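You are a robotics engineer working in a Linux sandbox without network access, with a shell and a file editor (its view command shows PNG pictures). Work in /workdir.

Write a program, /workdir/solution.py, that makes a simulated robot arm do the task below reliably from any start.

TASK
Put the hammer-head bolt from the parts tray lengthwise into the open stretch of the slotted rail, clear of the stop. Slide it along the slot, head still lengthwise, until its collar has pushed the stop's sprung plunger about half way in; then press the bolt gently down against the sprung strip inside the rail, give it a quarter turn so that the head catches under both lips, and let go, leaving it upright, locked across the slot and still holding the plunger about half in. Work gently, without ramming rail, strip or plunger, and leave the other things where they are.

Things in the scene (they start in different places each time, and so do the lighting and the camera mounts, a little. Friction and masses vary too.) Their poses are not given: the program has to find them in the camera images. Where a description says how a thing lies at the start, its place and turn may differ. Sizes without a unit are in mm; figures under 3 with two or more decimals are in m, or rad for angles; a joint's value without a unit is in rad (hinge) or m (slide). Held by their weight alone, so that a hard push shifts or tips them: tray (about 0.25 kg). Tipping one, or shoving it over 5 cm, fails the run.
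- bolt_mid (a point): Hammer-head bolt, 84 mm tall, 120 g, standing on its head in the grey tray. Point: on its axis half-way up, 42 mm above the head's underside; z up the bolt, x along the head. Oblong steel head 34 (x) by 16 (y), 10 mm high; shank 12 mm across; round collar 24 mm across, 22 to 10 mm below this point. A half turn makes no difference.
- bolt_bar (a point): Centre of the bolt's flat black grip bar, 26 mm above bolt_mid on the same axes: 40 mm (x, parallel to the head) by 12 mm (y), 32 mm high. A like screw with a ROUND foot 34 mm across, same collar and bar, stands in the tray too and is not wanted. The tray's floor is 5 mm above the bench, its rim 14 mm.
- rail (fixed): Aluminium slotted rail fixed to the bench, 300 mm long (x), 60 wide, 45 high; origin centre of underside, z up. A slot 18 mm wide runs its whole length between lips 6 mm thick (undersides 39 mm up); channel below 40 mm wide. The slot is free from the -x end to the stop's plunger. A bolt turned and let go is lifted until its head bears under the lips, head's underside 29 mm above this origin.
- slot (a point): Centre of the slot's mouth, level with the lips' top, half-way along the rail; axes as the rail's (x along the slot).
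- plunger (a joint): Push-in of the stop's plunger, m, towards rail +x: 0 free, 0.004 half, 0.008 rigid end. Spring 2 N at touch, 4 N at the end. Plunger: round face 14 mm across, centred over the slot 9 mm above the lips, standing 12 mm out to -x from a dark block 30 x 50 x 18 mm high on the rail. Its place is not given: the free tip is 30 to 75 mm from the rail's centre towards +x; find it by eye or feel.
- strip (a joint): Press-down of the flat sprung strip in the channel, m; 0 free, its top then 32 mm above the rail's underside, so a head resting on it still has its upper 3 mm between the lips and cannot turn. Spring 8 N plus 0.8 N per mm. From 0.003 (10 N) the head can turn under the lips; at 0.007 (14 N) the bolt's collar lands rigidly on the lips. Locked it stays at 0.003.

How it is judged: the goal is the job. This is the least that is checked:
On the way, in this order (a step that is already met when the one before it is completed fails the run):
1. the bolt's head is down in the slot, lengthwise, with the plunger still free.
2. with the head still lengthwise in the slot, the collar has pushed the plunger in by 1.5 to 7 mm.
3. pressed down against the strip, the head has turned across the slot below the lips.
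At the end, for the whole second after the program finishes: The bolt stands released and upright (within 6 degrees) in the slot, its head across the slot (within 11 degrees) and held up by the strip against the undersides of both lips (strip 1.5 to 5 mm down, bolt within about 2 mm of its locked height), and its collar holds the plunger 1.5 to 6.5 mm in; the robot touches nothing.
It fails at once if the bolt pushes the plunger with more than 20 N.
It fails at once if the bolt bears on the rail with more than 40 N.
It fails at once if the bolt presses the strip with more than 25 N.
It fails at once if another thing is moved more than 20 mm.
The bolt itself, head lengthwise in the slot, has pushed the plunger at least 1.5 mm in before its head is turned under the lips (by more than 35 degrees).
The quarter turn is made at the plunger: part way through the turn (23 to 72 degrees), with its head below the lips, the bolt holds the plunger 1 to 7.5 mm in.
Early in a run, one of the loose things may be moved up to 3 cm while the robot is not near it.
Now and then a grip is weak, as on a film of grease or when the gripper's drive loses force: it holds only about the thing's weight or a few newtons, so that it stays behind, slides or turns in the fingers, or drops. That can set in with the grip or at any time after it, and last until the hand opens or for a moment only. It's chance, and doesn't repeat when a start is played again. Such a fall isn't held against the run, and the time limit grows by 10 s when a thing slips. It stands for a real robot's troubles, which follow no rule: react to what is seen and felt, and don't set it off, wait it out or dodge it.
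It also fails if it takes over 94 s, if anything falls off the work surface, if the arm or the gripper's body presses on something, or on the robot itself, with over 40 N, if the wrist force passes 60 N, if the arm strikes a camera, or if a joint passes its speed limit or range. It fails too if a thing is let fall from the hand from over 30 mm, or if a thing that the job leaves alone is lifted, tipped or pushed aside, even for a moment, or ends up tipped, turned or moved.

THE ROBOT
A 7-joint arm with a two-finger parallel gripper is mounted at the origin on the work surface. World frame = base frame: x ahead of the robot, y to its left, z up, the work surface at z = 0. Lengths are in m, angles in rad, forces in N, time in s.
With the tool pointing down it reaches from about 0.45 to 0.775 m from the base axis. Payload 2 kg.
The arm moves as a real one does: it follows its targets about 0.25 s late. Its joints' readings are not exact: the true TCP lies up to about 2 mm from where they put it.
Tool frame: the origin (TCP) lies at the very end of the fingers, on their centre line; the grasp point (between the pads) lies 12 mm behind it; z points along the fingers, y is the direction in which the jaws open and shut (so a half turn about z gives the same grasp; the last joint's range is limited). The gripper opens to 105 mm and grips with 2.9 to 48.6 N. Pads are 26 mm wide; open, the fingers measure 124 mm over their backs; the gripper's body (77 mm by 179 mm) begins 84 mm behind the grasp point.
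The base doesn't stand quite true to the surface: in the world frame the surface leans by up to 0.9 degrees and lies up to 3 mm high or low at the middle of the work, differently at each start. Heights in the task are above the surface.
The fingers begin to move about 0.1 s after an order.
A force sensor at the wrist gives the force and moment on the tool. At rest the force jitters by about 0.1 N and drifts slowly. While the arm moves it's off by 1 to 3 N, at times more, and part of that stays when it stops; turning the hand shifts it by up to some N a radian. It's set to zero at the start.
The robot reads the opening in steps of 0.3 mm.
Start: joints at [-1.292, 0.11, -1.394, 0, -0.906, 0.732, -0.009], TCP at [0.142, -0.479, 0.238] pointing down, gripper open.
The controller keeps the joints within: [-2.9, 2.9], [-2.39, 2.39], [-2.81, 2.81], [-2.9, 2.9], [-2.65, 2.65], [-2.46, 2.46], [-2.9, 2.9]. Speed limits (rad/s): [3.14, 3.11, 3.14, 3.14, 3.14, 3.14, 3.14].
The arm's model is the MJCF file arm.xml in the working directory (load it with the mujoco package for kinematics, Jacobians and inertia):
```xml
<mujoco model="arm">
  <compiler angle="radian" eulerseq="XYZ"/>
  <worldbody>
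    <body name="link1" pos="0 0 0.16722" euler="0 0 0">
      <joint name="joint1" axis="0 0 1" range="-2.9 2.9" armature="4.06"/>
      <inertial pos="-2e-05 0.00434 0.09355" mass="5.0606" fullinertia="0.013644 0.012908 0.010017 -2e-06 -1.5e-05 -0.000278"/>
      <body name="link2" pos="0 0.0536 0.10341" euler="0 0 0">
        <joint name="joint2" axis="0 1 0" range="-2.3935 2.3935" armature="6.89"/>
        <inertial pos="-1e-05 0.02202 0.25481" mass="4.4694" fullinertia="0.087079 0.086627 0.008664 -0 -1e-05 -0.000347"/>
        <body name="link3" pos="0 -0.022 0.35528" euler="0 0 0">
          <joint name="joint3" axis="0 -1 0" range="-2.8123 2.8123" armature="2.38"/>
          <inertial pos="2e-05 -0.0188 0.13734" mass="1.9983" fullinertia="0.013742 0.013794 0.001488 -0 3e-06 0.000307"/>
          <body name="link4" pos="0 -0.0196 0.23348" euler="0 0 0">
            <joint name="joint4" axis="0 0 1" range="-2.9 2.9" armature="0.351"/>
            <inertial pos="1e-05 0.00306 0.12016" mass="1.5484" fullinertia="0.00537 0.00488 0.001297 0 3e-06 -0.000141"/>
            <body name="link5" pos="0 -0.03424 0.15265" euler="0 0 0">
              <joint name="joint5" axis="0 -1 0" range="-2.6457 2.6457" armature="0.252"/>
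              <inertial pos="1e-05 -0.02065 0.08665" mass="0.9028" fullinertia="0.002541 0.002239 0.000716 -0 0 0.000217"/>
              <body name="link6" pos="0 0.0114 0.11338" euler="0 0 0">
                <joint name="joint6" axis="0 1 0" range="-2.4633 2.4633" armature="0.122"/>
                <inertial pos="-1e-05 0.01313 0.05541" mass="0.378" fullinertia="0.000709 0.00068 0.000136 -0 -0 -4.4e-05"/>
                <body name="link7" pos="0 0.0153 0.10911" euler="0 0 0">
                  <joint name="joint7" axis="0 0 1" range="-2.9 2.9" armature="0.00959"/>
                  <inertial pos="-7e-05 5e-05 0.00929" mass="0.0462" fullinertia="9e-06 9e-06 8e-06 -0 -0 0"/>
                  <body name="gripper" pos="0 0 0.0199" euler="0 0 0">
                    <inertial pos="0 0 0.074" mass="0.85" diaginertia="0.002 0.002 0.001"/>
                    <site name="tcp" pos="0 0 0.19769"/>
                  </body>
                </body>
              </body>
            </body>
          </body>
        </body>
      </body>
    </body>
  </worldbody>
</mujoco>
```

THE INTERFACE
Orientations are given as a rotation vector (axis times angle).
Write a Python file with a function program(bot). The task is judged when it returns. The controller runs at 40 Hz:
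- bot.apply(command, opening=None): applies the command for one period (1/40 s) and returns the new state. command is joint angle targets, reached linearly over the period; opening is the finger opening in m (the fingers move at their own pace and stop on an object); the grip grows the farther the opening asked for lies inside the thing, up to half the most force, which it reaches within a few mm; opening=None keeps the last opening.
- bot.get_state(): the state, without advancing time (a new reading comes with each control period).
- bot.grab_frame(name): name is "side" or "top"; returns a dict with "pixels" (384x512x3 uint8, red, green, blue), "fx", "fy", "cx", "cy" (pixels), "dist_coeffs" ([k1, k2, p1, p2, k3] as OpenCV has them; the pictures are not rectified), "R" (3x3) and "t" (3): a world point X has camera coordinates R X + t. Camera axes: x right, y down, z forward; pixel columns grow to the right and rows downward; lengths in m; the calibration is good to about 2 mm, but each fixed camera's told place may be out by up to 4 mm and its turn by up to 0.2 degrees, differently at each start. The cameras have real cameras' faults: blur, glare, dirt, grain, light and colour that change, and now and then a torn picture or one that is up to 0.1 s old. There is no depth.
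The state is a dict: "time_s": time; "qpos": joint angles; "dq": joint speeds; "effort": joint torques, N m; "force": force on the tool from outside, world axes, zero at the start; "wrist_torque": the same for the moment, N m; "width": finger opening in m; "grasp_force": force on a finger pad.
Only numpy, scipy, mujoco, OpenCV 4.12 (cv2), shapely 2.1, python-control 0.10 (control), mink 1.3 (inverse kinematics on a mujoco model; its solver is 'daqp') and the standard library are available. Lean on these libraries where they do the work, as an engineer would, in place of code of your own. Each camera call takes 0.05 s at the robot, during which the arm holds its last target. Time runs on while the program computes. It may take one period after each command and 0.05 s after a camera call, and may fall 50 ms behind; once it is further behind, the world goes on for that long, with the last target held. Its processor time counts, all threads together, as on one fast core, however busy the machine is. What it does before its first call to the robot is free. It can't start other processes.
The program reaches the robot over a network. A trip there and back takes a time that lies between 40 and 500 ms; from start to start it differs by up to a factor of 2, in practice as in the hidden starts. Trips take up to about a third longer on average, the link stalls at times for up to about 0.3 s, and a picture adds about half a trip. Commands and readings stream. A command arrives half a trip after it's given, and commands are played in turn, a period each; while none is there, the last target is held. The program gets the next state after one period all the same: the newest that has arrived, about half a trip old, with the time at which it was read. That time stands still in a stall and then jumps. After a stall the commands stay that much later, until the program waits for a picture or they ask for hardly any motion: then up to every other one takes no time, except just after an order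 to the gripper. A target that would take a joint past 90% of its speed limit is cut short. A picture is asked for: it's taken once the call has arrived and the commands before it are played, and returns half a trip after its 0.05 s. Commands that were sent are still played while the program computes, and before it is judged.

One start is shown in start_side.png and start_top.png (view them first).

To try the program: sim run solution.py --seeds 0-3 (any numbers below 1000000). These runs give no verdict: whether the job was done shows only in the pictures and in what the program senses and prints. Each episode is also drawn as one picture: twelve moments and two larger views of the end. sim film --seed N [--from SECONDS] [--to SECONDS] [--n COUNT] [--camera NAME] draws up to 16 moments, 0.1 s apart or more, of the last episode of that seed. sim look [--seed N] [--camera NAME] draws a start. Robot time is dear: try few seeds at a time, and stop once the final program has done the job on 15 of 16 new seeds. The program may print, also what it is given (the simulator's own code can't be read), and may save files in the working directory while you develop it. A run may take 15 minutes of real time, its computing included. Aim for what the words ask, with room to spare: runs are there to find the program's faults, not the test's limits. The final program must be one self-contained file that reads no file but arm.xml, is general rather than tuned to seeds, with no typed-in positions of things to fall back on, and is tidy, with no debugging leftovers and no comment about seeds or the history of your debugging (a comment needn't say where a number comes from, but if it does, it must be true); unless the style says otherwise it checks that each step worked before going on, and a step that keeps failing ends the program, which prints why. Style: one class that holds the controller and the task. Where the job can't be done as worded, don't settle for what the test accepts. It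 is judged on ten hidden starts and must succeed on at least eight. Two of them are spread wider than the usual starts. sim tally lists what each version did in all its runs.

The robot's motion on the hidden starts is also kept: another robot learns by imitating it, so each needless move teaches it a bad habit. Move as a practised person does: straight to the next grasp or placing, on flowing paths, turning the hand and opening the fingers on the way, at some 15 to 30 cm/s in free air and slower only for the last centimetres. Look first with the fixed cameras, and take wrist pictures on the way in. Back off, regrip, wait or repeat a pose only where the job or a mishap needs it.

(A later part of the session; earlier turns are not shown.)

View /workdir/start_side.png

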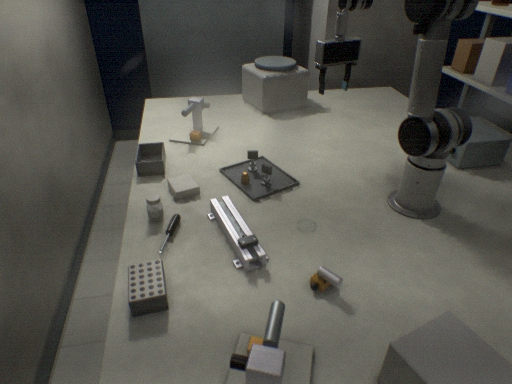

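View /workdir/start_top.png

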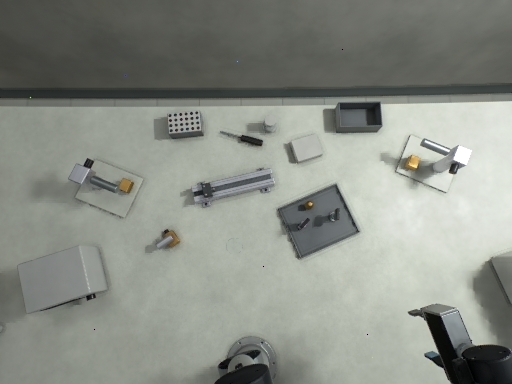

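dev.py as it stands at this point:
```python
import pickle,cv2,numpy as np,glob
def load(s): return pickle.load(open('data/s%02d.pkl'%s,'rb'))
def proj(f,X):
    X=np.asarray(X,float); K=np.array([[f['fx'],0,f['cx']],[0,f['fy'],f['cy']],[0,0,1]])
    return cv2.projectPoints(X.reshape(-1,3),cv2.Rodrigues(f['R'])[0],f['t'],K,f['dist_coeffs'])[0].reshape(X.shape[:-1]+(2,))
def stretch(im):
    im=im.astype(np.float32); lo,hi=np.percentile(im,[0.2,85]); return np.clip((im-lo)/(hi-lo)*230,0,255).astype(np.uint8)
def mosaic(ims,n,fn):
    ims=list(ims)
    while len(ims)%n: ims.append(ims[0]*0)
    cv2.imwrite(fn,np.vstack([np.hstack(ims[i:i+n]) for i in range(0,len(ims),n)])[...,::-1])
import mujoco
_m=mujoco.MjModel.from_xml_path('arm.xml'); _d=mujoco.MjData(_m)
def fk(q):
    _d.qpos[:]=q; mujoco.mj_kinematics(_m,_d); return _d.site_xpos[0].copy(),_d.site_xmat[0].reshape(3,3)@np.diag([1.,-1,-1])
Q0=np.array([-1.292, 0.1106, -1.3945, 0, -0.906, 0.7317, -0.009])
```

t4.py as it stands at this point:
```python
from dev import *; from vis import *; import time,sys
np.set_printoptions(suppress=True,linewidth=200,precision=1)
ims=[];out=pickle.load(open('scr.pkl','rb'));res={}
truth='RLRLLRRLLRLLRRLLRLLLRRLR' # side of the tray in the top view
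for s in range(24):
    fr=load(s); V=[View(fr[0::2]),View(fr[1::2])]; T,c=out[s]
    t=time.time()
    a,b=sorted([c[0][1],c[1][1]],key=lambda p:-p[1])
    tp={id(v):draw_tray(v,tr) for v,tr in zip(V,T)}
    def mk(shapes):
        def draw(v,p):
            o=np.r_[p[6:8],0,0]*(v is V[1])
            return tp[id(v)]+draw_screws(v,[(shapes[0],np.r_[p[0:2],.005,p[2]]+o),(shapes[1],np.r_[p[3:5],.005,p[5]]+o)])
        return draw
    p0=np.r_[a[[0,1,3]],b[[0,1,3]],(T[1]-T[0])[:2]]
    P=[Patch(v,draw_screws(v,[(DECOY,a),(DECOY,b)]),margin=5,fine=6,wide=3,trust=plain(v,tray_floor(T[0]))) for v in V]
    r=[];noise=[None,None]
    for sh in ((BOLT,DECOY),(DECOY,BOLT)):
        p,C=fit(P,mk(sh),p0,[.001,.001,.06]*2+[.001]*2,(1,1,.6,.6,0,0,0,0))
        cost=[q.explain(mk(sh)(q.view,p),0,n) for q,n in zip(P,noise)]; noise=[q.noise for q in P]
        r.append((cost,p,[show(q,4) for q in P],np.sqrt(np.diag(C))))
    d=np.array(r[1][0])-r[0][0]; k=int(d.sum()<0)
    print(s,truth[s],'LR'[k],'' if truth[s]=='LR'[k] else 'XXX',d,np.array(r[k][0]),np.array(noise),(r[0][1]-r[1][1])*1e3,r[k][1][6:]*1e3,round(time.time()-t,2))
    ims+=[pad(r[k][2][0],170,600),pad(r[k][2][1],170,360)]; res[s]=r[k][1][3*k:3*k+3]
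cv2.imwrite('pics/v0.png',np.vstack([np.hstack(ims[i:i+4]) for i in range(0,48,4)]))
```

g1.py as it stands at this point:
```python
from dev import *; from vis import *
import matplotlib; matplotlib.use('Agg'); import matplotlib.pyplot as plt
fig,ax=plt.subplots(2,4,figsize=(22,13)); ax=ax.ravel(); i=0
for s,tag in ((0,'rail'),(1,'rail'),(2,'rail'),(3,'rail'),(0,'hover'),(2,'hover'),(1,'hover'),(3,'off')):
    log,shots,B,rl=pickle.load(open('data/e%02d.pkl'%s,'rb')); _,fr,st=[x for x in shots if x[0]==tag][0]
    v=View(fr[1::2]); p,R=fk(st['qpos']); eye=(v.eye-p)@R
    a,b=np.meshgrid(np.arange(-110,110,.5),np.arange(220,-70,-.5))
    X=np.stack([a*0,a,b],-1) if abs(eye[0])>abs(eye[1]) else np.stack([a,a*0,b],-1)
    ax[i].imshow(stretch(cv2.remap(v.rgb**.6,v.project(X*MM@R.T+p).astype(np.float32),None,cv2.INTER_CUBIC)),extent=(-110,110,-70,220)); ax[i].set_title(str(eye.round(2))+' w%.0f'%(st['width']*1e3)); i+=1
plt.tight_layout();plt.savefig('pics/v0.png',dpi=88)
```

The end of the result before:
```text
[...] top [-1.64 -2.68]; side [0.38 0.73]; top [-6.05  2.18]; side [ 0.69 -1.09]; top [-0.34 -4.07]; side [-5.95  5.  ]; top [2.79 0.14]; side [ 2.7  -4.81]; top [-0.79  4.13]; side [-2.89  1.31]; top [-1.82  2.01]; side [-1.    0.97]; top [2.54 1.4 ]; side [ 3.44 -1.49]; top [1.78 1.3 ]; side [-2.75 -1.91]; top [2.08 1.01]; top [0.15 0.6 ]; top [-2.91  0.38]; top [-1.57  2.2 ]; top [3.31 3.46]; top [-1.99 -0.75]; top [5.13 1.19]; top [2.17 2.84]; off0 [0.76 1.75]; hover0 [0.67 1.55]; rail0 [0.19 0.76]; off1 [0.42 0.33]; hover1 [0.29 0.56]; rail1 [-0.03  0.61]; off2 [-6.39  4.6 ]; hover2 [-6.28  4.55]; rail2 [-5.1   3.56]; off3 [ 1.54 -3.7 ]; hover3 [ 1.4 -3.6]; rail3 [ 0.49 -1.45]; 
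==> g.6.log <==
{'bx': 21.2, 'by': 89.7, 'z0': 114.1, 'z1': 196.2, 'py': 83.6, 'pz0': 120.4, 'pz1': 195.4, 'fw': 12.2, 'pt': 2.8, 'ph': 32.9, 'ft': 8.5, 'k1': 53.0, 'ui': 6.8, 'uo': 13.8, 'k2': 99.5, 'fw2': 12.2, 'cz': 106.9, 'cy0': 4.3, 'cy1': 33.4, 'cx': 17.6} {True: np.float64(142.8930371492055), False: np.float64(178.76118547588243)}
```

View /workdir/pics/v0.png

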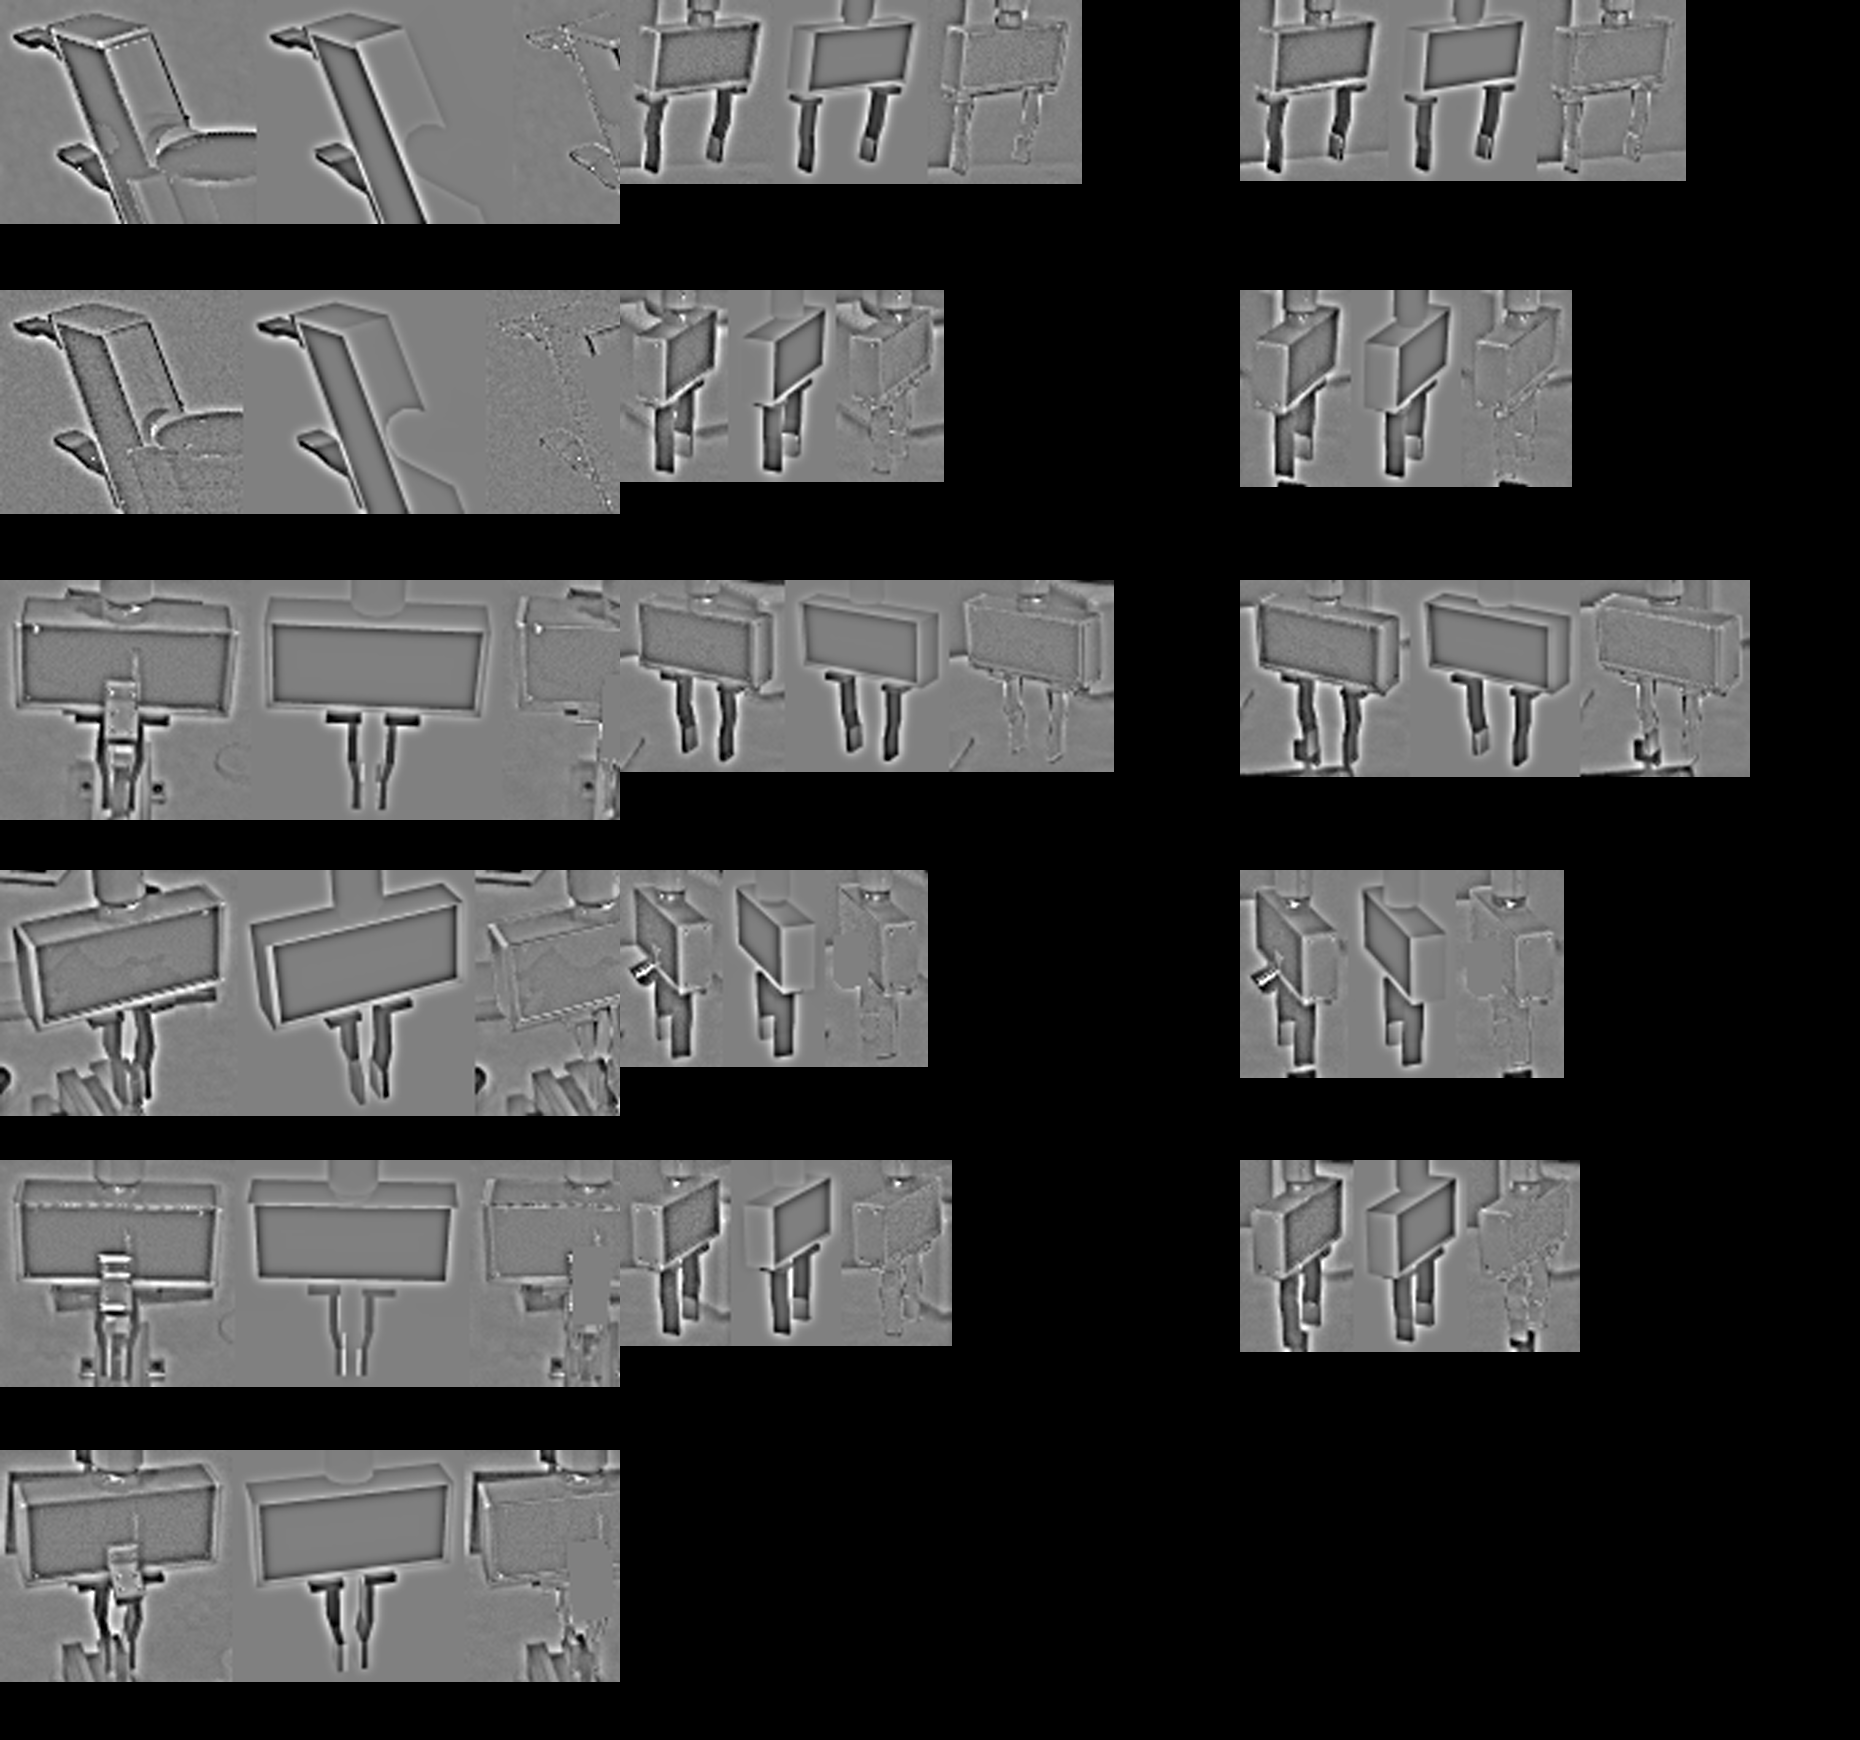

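```bash
cd /workdir; cat > solution.py <<'E'
"""Lock a hammer-head bolt in a slotted rail, against the sprung plunger of a stop.

Things are located by drawing their known shapes into the pictures and shifting them until they fit.
The gripper is sighted in the same way, and one least-squares survey over all sightings and touches
takes out the cameras' errors. The last millimetres are done by feel.
"""
from types import SimpleNamespace as Record

import cv2
import mink
import mujoco
import numpy as np
from scipy.optimize import least_squares

cv2.setNumThreads(1)

MM = 1e-3
PERIOD = 1 / 40
UP = np.array([0., 0., 1.])
FLIP = np.diag([1., -1., -1.])      # hand frame (z up the fingers) <-> tool frame

TRAY_FLOOR, LIP_TOP, STRIP_TOP, LOCKED_AT = 5 * MM, 45 * MM, 32 * MM, 29 * MM
BAR_CENTRE, BOLT_TOP, COLLAR_RADIUS = 68 * MM, 84 * MM, 12 * MM
TIPS_ON_BOLT = BAR_CENTRE - 12 * MM  # finger tips above the head's underside
HALF_IN = 4 * MM                    # plunger
PRESS_DEPTH = 5.3 * MM              # strip, including the give of the pads
OPEN, SHUT = 38 * MM, 0.
CRUISE = 0.27                       # m/s in free air
TRIES = 4


# ---------------------------------------------------------------- shapes (sizes in mm)

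def rot_z(angle):
    c, s = np.cos(angle), np.sin(angle)
    return np.array([[c, -s, 0], [s, c, 0], [0, 0, 1.]])


def nearest_half_turn(angle, reference):
    return reference + (angle - reference + np.pi / 2) % np.pi - np.pi / 2


def prism(outline, z0, z1, cap, sides):
    """Convex solid over an anticlockwise outline. Faces with the same label share a grey tone."""
    n, outline = len(outline), np.array(outline, float)
    edge = np.roll(outline, -1, 0) - outline
    return Record(
        points=np.vstack([np.c_[outline, np.full(n, z)] for z in (z0, z1)]) * MM,
        faces=[np.arange(n, 2 * n), np.arange(n)]
        + [np.array([i, (i + 1) % n, (i + 1) % n + n, i + n]) for i in range(n)],
        normals=np.vstack([UP, -UP, np.c_[edge[:, 1], -edge[:, 0], np.zeros(n)]]),
        labels=[cap, cap] + sides)


def box(x0, x1, y0, y1, z0, z1, name):
    return prism([(x1, y0), (x1, y1), (x0, y1), (x0, y0)], z0, z1, f'{name} top',
                 [f'{name} {side}' for side in ('+x', '+y', '-x', '-y')])


def disc(radius, z0, z1, name, x=0, y=0):
    a = np.arange(12) * np.pi / 6
    return prism(1.02 * radius * np.c_[np.cos(a), np.sin(a)] + [x, y], z0, z1, f'{name} top', [f'{name} side'] * 12)


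def finger_pair(outline, half_width, name):
    """A (y, z) outline drawn out along x, and its twin on the other finger."""
    pair = []
    for sign in (1, -1):
        part = prism(outline, -half_width, half_width, f'{name} {sign}', [f'{name} {sign} {i}' for i in range(4)])
        part.points, part.normals = (np.roll(a, 1, 1) * [sign, sign, 1] for a in (part.points, part.normals))
        pair.append(part)
    return pair


def shape(*tiers):
    """Join convex parts. Tiers are listed from the bottom up, the order in which they hide each other."""
    parts = [(k, part) for k, tier in enumerate(tiers) for part in tier]
    starts = np.cumsum([0] + [len(part.points) for _, part in parts])
    points = np.vstack([part.points for _, part in parts])
    faces = [face + start for (_, part), start in zip(parts, starts) for face in part.faces]
    return Record(points=points, faces=faces, anchors=points[[face[0] for face in faces]],
                  normals=np.vstack([part.normals for _, part in parts]),
                  labels=[label for _, part in parts for label in part.labels],
                  tier=np.array([k for k, part in parts for _ in part.faces]),
                  mid_y=np.array([part.points[:, 1].mean() for _, part in parts for _ in part.faces]))


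def screw_shape(foot):
    return shape([foot], [disc(6, 10, 20, 'shank')], [disc(12, 20, 32, 'collar')], [disc(6, 32, 52, 'shank')],
                 [box(-20, 20, -6, 6, 52, 84, 'bar')])


def hand_shape(opening):
    y = opening / MM / 2
    panel = box(-21.3, 21.3, -83.5, 83.5, 120, 195, 'panel')
    panel.faces, panel.normals, panel.labels = panel.faces[2::2], panel.normals[2::2], panel.labels[2::2]
    return shape(
        finger_pair([(y, 0), (y + 3, 0), (y + 3, 32), (y, 32)], 12.3, 'pad')
        + finger_pair([(y + 3, 0), (y + 8.8, 0), (y + 8.8, 32), (y + 3, 32)], 12.3, 'tip'),
        finger_pair([(y + 3, 32), (y + 8.8, 32), (y + 14, 53), (y + 6.8, 53)], 12.3, 'crank'),
        finger_pair([(y + 6.8, 53), (y + 14, 53), (y + 14, 99), (y + 6.8, 99)], 12.3, 'finger'),
        finger_pair([(y + 4, 99), (y + 33.6, 99), (y + 33.6, 106.6), (y + 4, 106.6)], 17.7, 'carriage'),
        [box(-21.2, 21.2, -89.8, 89.8, 113.6, 196, 'body')], [panel], [disc(16, 196, 206, 'neck')])


BOLT = screw_shape(box(-17, 17, -8, 8, 0, 10, 'foot'))
DECOY = screw_shape(disc(17, 0, 10, 'foot'))
STOP = shape([box(0, 12, -7, 7, 47, 61, 'plunger')], [box(12, 42, -25, 25, 45, 63, 'block')],
             [disc(3, 63, 65, 'stud', 27, y) for y in (-15, 15)])
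RAIL = shape([box(x - 12, x + 12, y - 10, y + 10, 0, 6, 'tab') for x in (-115, 115) for y in (-40, 40)],
             [disc(4, 6, 9, 'cap', x, y) for x in (-115, 115) for y in (-40, 40)],
             [box(-150, 150, -30, 30, 0, 8, 'base')], [box(-146, 146, -20, 20, 8, 32, 'strip')],
             [box(-150, 150, -30, -20, 8, 39, 'wall'), box(-150, 150, 20, 30, 8, 39, 'wall')],
             [box(-150, 150, -30, -9, 39, 45, 'wall'), box(-150, 150, 9, 30, 39, 45, 'wall')])
TRAY = shape([box(-120, 120, -100, 100, 0, 5, 'floor')],
             [box(-120, 120, -100, -96, 0, 14, 'rim a'), box(-120, 120, 96, 100, 0, 14, 'rim b'),
              box(-120, -116, -100, 100, 0, 14, 'rim c'), box(116, 120, -100, 100, 0, 14, 'rim d')])
BRACKET = box(-58, -24, -15, 15, 92, 150, 'bracket').points     # on the hand, not drawn but masked
WRIST = box(-75, 75, -100, 100, 290, 480, 'wrist').points       # likewise


# ---------------------------------------------------------------- cameras

def blur(image, sigma):
    return cv2.GaussianBlur(image, (0, 0), sigma)


def sharp(image, sigma):
    return image - blur(image, sigma)


def make_view(name, frames):
    """One picture from several frames of a still scene; the median drops a torn or stale one."""
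    stack = np.array([frame['pixels'] for frame in frames], np.float32)
    level = stack[:, ::4, ::4].mean((1, 2), keepdims=True)
    a, b, c = stack * (level.mean(0) / level)
    rgb = np.maximum(np.minimum(a, b), np.minimum(np.maximum(a, b), c))
    told = frames[0]
    rotation = np.array(told['R'])
    return Record(name=name, rgb=rgb, grey=rgb @ np.float32([.3, .59, .11]), R=rotation,
                  eye=-rotation.T @ told['t'], focal=np.array([told['fx'], told['fy']]),
                  centre=np.array([told['cx'], told['cy']]), lens=tuple(told['dist_coeffs']))


def corrected(view, error):
    return Record(**{**vars(view), 'eye': view.eye + error[:3], 'R': cv2.Rodrigues(error[3:])[0] @ view.R})


def project(view, points):
    ray = (points - view.eye) @ view.R.T
    x, y = ray[..., 0] / ray[..., 2], ray[..., 1] / ray[..., 2]
    k1, k2, p1, p2, k3 = view.lens
    r = x * x + y * y
    gain = 1 + r * (k1 + r * (k2 + r * k3))
    return np.stack([x * gain + 2 * p1 * x * y + p2 * (r + 2 * x * x),
                     y * gain + p1 * (r + 2 * y * y) + 2 * p2 * x * y], -1) * view.focal + view.centre


def sample(view, image, points):
    return cv2.remap(image, project(view, points).astype(np.float32), None, cv2.INTER_LINEAR,
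                     borderMode=cv2.BORDER_REPLICATE)


def draw(view, thing, rotation, origin, tag=''):
    """The faces that the camera sees, far to near, as (label, polygon in pixels)."""
    eye = (view.eye - origin) @ rotation
    pixels = project(view, thing.points @ rotation.T + origin)
    facing = ((eye - thing.anchors) * thing.normals).sum(1) > 0
    order = np.lexsort((-abs(thing.mid_y - eye[1]), thing.tier))
    return [(tag + thing.labels[i], pixels[thing.faces[i]]) for i in order if facing[i]]


def draw_tray(view, pose, z=0.):
    return draw(view, TRAY, rot_z(pose[2]), np.r_[pose[:2], z])


def draw_rail(view, pose, z=0.):
    """pose: x and y of the plunger's tip, yaw, and the tip's distance from the rail's centre."""
    rotation, tip = rot_z(pose[2]), np.r_[pose[:2], z]
    return draw(view, RAIL, rotation, tip - pose[3] * rotation[:, 0]) + draw(view, STOP, rotation, tip)


def draw_screws(view, things, poses, z):
    """poses: x, y and yaw of each standing screw."""
    far_first = np.argsort([-np.linalg.norm(pose[:2] - view.eye[:2]) for pose in poses])
    return [face for k in far_first
            for face in draw(view, things[k], rot_z(poses[k][2]), np.r_[poses[k][:2], z], f'{k} ')]


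def draw_hand(view, hand, rotation, origin, between=()):
    """The hand, with the faces of whatever lies between its fingers put in at their depth."""
    faces = draw(view, hand, rotation, origin)
    far = ' -1' if ((view.eye - origin) @ rotation)[1] > 0 else ' 1'
    behind = [face for face in faces if face[0].startswith(('pad' + far, 'tip' + far))]
    return behind + list(between) + [face for face in faces if not face[0].startswith(('pad' + far, 'tip' + far))]


def outside(view, *solids):
    """Mask of the pixels that none of the convex point sets covers."""
    mask = np.ones(view.grey.shape, np.uint8)
    for points in solids:
        cv2.fillConvexPoly(mask, cv2.convexHull(project(view, points).round().astype(np.int32)), 0)
    return mask


# ---------------------------------------------------------------- fitting drawings to pictures

def make_patch(view, faces, margin=5, fine=6, wide=2.5, trust=None):
    """The part of a picture around some faces. Drawings are made `fine` times finer than its pixels."""
    corners = np.vstack([polygon for _, polygon in faces])
    low = np.maximum(np.floor(corners.min(0) - margin), 0).astype(int)
    high = np.ceil(corners.max(0) + margin).astype(int)
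    window = np.s_[low[1]:high[1], low[0]:high[0]]
    image = view.grey[window]
    rows, cols = (np.arange(n * fine) // fine for n in image.shape)
    return Record(view=view, low=low, image=image, fine=fine, wide=wide, index={},
                  owner=(rows[:, None] * image.shape[1] + cols).ravel(),
                  trust=np.ones_like(image) if trust is None else trust[window].astype(np.float32))


def paint(patch, faces):
    canvas = np.zeros(np.multiply(patch.image.shape, patch.fine), np.uint8)
    for label, polygon in faces:
        corners = (((polygon - patch.low + .5) * patch.fine - .5) * 16).round().astype(np.int32)
        cv2.fillConvexPoly(canvas, corners, patch.index.setdefault(label, len(patch.index) + 1), shift=4)
    return canvas


def shade(patch, faces):
    table = np.full(256, patch.tones.mean(), np.float32)
    table[:len(patch.tones)] = patch.tones
    return cv2.resize(cv2.LUT(paint(patch, faces), table), patch.image.shape[::-1], interpolation=cv2.INTER_AREA)


def as_seen(patch, drawing, soft):
    return sharp(blur(drawing, np.hypot(.5, soft)), patch.wide + soft)


def explain(patch, faces, soft=0., noise=None):
    """Give each face the tone that best explains the picture's edges; return the robust misfit."""
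    canvas = paint(patch, faces)
    n = len(patch.index) + 1
    cover = np.bincount(patch.owner * n + canvas.ravel(), minlength=patch.image.size * n) / patch.fine ** 2
    cover = cover.reshape(*patch.image.shape, n)[..., 1:].astype(np.float32)
    basis = as_seen(patch, cover, soft).reshape(-1, n - 1)
    seen = sharp(blur(patch.image, soft) if soft else patch.image, patch.wide + soft).ravel()
    weight = trust = patch.trust.ravel()
    for _ in range(3):
        weighted = basis.T * weight
        solver = np.linalg.inv(weighted @ basis + .02 * np.eye(n - 1)).astype(np.float32) @ weighted
        tones = solver @ seen
        rest = seen - basis @ tones
        spread = noise or 1.5 * np.median(abs(rest[trust > 0])) + .3
        weight = trust / (1 + (rest / (3 * spread)) ** 2)
    vars(patch).update(basis=basis, solver=solver, tones=np.r_[0, tones], rest=rest, weight=weight, noise=spread)
    return 9 * float(trust @ np.log1p((rest / (3 * spread)) ** 2))


def fit(patches, drawing, guess, steps, softness=(1.5, 1.5, .8, .8, 0, 0, 0)):
    """Gauss-Newton from blurred to sharp on the parameters of drawing(view, parameters)."""
    values, steps = np.array(guess, float), np.array(steps, float)
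    for soft in softness:
        normal, pull = .05 * np.eye(len(values)), 0
        for patch in patches:
            explain(patch, drawing(patch.view, values), soft)
            slopes = np.array([as_seen(patch, shade(patch, drawing(patch.view, values + step))
                                       - shade(patch, drawing(patch.view, values - step)), soft).ravel() / 2
                               for step in np.diag(steps)]).T
            slopes -= patch.basis @ (patch.solver @ slopes)
            weighted = slopes.T * patch.weight / patch.noise ** 2
            normal, pull = normal + weighted @ slopes, pull + weighted @ patch.rest
        values += steps * np.clip(1.3 * np.linalg.solve(normal, pull), -4, 4)
    return values


def misfits(patches, drawing, candidates, soft=0.):
    """Misfit of each candidate, all judged by the same noise level."""
    total = np.zeros(len(candidates))
    for patch in patches:
        explain(patch, drawing(patch.view, candidates[0]), soft)
        noise = patch.noise
        total += [explain(patch, drawing(patch.view, values), soft, noise) for values in candidates]
    return total


# ---------------------------------------------------------------- finding things

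def plane_grid(xs, ys, z, pose=(0, 0, 0)):
    x, y = np.meshgrid(xs, ys, indexing='ij')
    return np.stack([x, y, np.full_like(x, z)], -1) @ rot_z(pose[2]).T + [pose[0], pose[1], 0]


def work_area(z, step):
    return plane_grid(np.arange(.15, .9, step), np.arange(-.7, .6, step), z)


def contrast_plan(view, grid, sigma, floor):
    """The picture mapped onto a level grid, at even local contrast."""
    detail = sharp(sample(view, np.log(view.grey + 15), grid), sigma)
    return detail / np.sqrt(blur(detail * detail, 3 * sigma) + floor ** 2)


def rectangle(u, v, half_u, half_v, step):
    return np.clip((half_u - abs(u)) / step + .5, 0, 1) * np.clip((half_v - abs(v)) / step + .5, 0, 1)


def best_match(plans, grid, rectangles, sigma):
    """x, y and yaw at which a sum of (tone, half length, half width) rectangles suits all plans."""
    step = grid[1, 0, 0] - grid[0, 0, 0]
    n = int(.18 / step)
    a, b = np.mgrid[-n:n + 1, -n:n + 1] * step
    found = []
    for yaw in np.radians(np.arange(0, 180, 3.6)):
        u, v = a * np.cos(yaw) + b * np.sin(yaw), b * np.cos(yaw) - a * np.sin(yaw)
        kernel = sharp(sum(tone * rectangle(u, v, *size, step) for tone, *size in rectangles).astype(np.float32), sigma)
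        score = np.min([cv2.filter2D(plan, -1, kernel / np.linalg.norm(kernel), borderType=cv2.BORDER_CONSTANT)
                        for plan in plans], 0)
        found.append((score.max(), *grid[np.unravel_index(score.argmax(), score.shape)][:2], yaw))
    return np.array(max(found)[1:])


def find_tray(views):
    """The tray's x, y and yaw as each view has it."""
    grid = work_area(12 * MM, 6 * MM)
    guess = best_match([contrast_plan(view, grid, 5, .05) for view in views], grid, [(-1, .12, .1)], 5)
    return [fit([make_patch(view, draw_tray(view, guess), margin=6, fine=3)], draw_tray, guess,
                [1.5 * MM, 1.5 * MM, .01], (2, 1.5, 1, .5, 0)) for view in views]


def find_rail(views, tray):
    """The rail's pose (see draw_rail) as each view has it."""
    grid = work_area(LIP_TOP, 4 * MM)
    in_tray = (grid - np.r_[tray[:2], 0]) @ rot_z(tray[2])
    free = 1 - rectangle(in_tray[..., 0], in_tray[..., 1], .135, .115, 4 * MM).astype(np.float32)
    plan = free * sum(contrast_plan(view, grid, 3, .03) for view in views)
    rough = best_match([plan], grid, [(.4, .15, .03), (-1.1, .15, .009)], 3)
    stations = np.arange(-.16, .16, 2 * MM)
    lips = plane_grid(stations, np.array([-20, -16, 16, 20]) * MM, 58 * MM, rough)
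    light = sum(sample(view, np.log(view.grey + 15), lips).mean(1) for view in views)
    block = stations[7 + np.convolve(light, np.ones(15), 'valid').argmin()]
    yaw = rough[2] + np.pi * (block < 0)
    guess = np.r_[rough[:2] + (abs(block) - 27 * MM) * rot_z(yaw)[:2, 0], yaw, 52 * MM]
    patches = [make_patch(view, draw_rail(view, guess), margin=9, fine=4) for view in views]
    poses = [fit([patch], lambda view, p: draw_rail(view, np.r_[p, guess[3]]), guess[:3], [MM, MM, .008], (1.5, 1, .5))
             for patch in patches]
    reaches = np.arange(25, 85, 6) * MM
    reach = reaches[sum(misfits([patch], draw_rail, [np.r_[pose, r] for r in reaches], .7)
                        for patch, pose in zip(patches, poses)).argmin()]
    poses = [np.r_[pose, reach] for pose in poses]
    return [fit([make_patch(view, draw_rail(view, pose), margin=4)], draw_rail, pose, [MM, MM, .008, MM], (.6, 0, 0, 0))
            for view, pose in zip(views, poses)]


def tray_floor(tray):
    return plane_grid(np.arange(-.11, .111, 2 * MM), np.arange(-.09, .091, 2 * MM), TRAY_FLOOR, tray)


def not_brass(view, tray):
    colour = blur(view.rgb, .8) + 10
    warmth = np.log(colour[..., 0] / colour[..., 2])
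    brass = warmth > np.median(sample(view, warmth, tray_floor(tray))) + .3
    return 1 - cv2.dilate(brass.astype(np.uint8), np.ones((3, 3)))


def bar_scores(view, tray, yaws, trust):
    """How much a dark grip bar shows over each point of the tray's floor, for each yaw."""
    faces, floor = draw_tray(view, tray), tray_floor(tray)
    patch = make_patch(view, faces + draw_tray(view, tray, .09), fine=3, trust=trust)
    explain(patch, faces)
    empty = blur(shade(patch, faces), .6)
    level = np.median(patch.image - empty) - 128
    empty += level + cv2.medianBlur(np.clip(patch.image - empty - level, 0, 255).astype(np.uint8), 21)
    light = patch.trust * np.clip(np.log((patch.image + 10) / np.maximum(empty + 10, 10)), -.4, .3)
    where = (project(view, floor + BAR_CENTRE * UP) - patch.low).astype(np.float32)
    middle = floor.mean((0, 1))
    corner = project(view, middle + BAR_CENTRE * UP) - 15.5
    scores = []
    for yaw in yaws:
        masks = np.zeros((2, 124, 124), np.uint8)
        for label, polygon in draw(view, BOLT, rot_z(yaw), middle):
            cv2.fillConvexPoly(masks[int(label.startswith('bar'))], ((polygon - corner) * 4).astype(np.int32), 1)
        steel, bar = masks.reshape(2, 31, 4, 31, 4).mean((2, 4), dtype=np.float32)
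        ring = blur(bar, 1.8) * (1 - bar) * (1 - steel)
        score = cv2.filter2D(light, -1, ring / ring.sum() - bar / bar.sum())
        score = .6 * cv2.dilate(score, np.ones((3, 3))) + .4 * score
        scores.append(np.sqrt(np.maximum(cv2.remap(score, where, None, cv2.INTER_LINEAR), 0)))
    return np.array(scores)


def find_screws(views, trays):
    """Poses (x, y, yaw) of bolt and decoy in the top view, the side view's shift, and the margin between them."""
    yaws, floor = np.arange(12) * np.pi / 12, tray_floor(trays[0])
    trusts = [not_brass(view, tray) for view, tray in zip(views, trays)]
    scores = sum(bar_scores(view, tray, yaws, trust) for view, tray, trust in zip(views, trays, trusts))
    guess = []
    for _ in range(2):
        k, i, j = np.unravel_index(scores.argmax(), scores.shape)
        guess += [*floor[i, j, :2], yaws[k]]
        scores[:, np.linalg.norm(floor - floor[i, j], axis=2) < 40 * MM] = 0
    guess = np.r_[guess, (trays[1] - trays[0])[:2]]
    ground = {view.name: draw_tray(view, tray) for view, tray in zip(views, trays)}

    def drawing(view, p, things=(BOLT, DECOY)):
        shift = np.r_[p[6:], 0] * (view.name == 'side')
        return ground[view.name] + draw_screws(view, things, [p[:3] + shift, p[3:6] + shift], TRAY_FLOOR)

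    patches = [make_patch(view, drawing(view, guess, (DECOY, DECOY))[len(ground[view.name]):], wide=3, trust=trust)
               for view, trust in zip(views, trusts)]
    steps = [MM, MM, .06] * 2 + [MM, MM]
    options = []
    for things, order in (((BOLT, DECOY), [0, 1, 2, 3, 4, 5, 6, 7]), ((DECOY, BOLT), [3, 4, 5, 0, 1, 2, 6, 7])):
        def version(view, p):
            return drawing(view, p, things)
        p = fit(patches, version, guess, steps, (1, 1, .6))
        turned = [p + np.eye(8)[order[2]] * turn for turn in (0, -.5, -.25, .25, .5)]
        p = fit(patches, version, turned[misfits(patches, version, turned).argmin()], steps, (.5, 0, 0, 0))
        options.append((p, things, order))
    cost = misfits(patches, lambda view, option: drawing(view, *option[:2]), options)
    p, _, order = options[cost.argmin()]
    return p[order[:3]], p[order[3:6]], p[6:], np.ptp(cost)
E
cat > t5.py <<'E'
from dev import *; from solution import *; import time
np.set_printoptions(suppress=True,linewidth=200,precision=1)
truth='RLRLLRRLLRLLRRLLRLLLRRLR'; ims=[]
for s in range(24):
    fr=load(s); t=time.time(); V=[make_view('top',[fr[0],fr[2],fr[0]]),make_view('side',[fr[1],fr[3],fr[1]])]; t0=time.time()
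    T=find_tray(V); t1=time.time(); R=find_rail(V,T[0]); t2=time.time(); b,d,sh,m=find_screws(V,T); t3=time.time()
    print(s,truth[s]=='LR'[int(b[1]<d[1])],round(m),round(np.linalg.norm(b[:2]-d[:2])*1e3),R[0]*1e3,(R[1]-R[0])*1e3,sh*1e3,'%.2f %.2f %.2f %.2f'%(t0-t,t1-t0,t2-t1,t3-t2))
    for v,o in zip(V,(0,np.r_[sh,0])):
        u,w=project(v,np.r_[b[:2],.045]).round().astype(int); lo=np.array([u-14,w-14])
        im=cv2.resize(stretch(v.rgb[w-14:w+14,u-14:u+14]),None,fx=8,fy=8,interpolation=cv2.INTER_CUBIC)
        for l,uv in draw_screws(v,[BOLT],[b+o],.005):
            if 'bar' in l: cv2.polylines(im,[((uv-lo+.5)*8).astype(np.int32)],True,(255,0,0))
        ims.append(im)
mosaic(ims,8,'pics/v0.png')
E
export OMP_NUM_THREADS=1 OPENBLAS_NUM_THREADS=1; python t5.py
```

View /workdir/pics/v0.png

```text
0 True 337 119 [ 577.4  248.2 1328.    65.5] [-4.  -1.6 -1.1  0.5] [-3.   1.3] 0.03 0.26 0.50 0.62
1 True 226 97 [ 643.2  197.3 1796.8   45.3] [ 5.3  0.9 -3.3  0.8] [ 2.8 -2.9] 0.01 0.20 0.44 0.59
2 True 200 120 [ 596.6  209.5 1364.    53.9] [2.1 8.6 4.1 3.2] [ 5.7 11.3] 0.01 0.27 0.48 0.68
3 True 298 81 [ 553.8  184.7 1607.6   33.4] [-1.1  6.9  2.9  3.9] [-2.  10.7] 0.01 0.23 0.50 0.62
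4 True 324 86 [ 690.8   86.1 1358.    56.5] [5.3 5.8 4.7 1.3] [8.8 4.9] 0.01 0.29 0.47 0.61
5 True 201 119 [ 670.7  167.8 1458.5   33.4] [ 1.7 -0.3  5.5 -0.8] [7.9 7.7] 0.01 0.25 0.47 0.63
6 True 228 129 [ 675.3   64.8 1510.5   74.1] [ 2.2  0.6 -4.4 -0.8] [1.  3.3] 0.01 0.25 0.45 0.69
7 True 437 103 [ 589.1  182.9 1431.2   44.3] [ 1.7 -0.5  3.6  1.1] [5.5 4.5] 0.01 0.26 0.47 0.62
8 True 126 121 [ 524.3  216.1 1713.4   69. ] [-3.2 -2.  -0.5 -0.3] [-0.3 -1.6] 0.01 0.27 0.54 0.68
9 True 320 97 [ 660.8  109.  1709.7   59.2] [-0.1 13.7  2.5  0.3] [ 2.3 14.2] 0.01 0.24 0.47 0.65
10 True 413 77 [ 601.6  154.7 1393.    54.9] [-0.1  4.9  3.  -1.7] [ 2.6 11.5] 0.02 0.24 0.44 0.63
11 True 231 73 [ 600.2  109.3 1337.5   40.5] [ 9.6  0.8 -4.  -2.8] [9.5 3.7] 0.02 0.25 0.47 0.65
12 True 634 72 [ 446.7  124.6 1407.3   48.9] [ 3.8 -1.5  8.8 -1. ] [ 3.5 -6.3] 0.01 0.23 0.48 0.66
13 True 253 118 [ 607.2  172.6 1449.2   34.8] [-3.5 -1.4  0.8  1. ] [-1.1 -4.2] 0.01 0.26 0.46 0.67
14 True 246 127 [ 624.   108.9 1756.6   58.9] [ 3.9 -1.2 -7.6  2.6] [ 2.8 -4.6] 0.01 0.27 0.46 0.60
15 True 274 125 [ 616.2  145.1 1342.5   58.7] [  0.9   7.3  10.8 -13.2] [ 2.4 17.9] 0.01 0.25 0.47 0.68
16 True 158 137 [ 618.8   41.4 1492.8   58.5] [ 4.8 -4.1  0.5 -1.8] [ 5.6 -7.7] 0.01 0.23 0.44 0.71
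17 True 334 119 [ 559.   154.1 1505.2   40.3] [ 3.8 -9.8  3.3 -1.1] [ 5.5 -3.4] 0.01 0.24 0.43 0.62
18 True 388 73 [ 543.9  161.5 1358.5   70.1] [1.2 5.7 2.6 4. ] [1.6 9.9] 0.01 0.27 0.47 0.59
19 True 324 138 [ 484.3   89.9 1351.1   47.7] [ 3.2 -6.1  2.4 -0.8] [ 2.8 -2. ] 0.02 0.25 0.45 0.68
20 True 483 69 [ 541.5  186.  1584.5   49.7] [ 4.   2.9 -6.9 -0.7] [3.6 0.3] 0.01 0.23 0.45 0.57
21 True 386 97 [ 659.7  105.3 1361.5   54.6] [ -7.9  12.1 -12.8  -5.9] [-5.8 -3.1] 0.01 0.25 0.46 0.59
22 True 366 111 [ 537.8  106.9 1644.2   50.3] [-0.6  4.3  0.5  0.5] [1.5 2.8] 0.01 0.25 0.44 0.65
23 True 649 85 [ 519.   296.1 1374.7   60.1] [-0.9  1.2  5.5 -0.6] [ 1.  -0.2] 0.01 0.25 0.50 0.59
```

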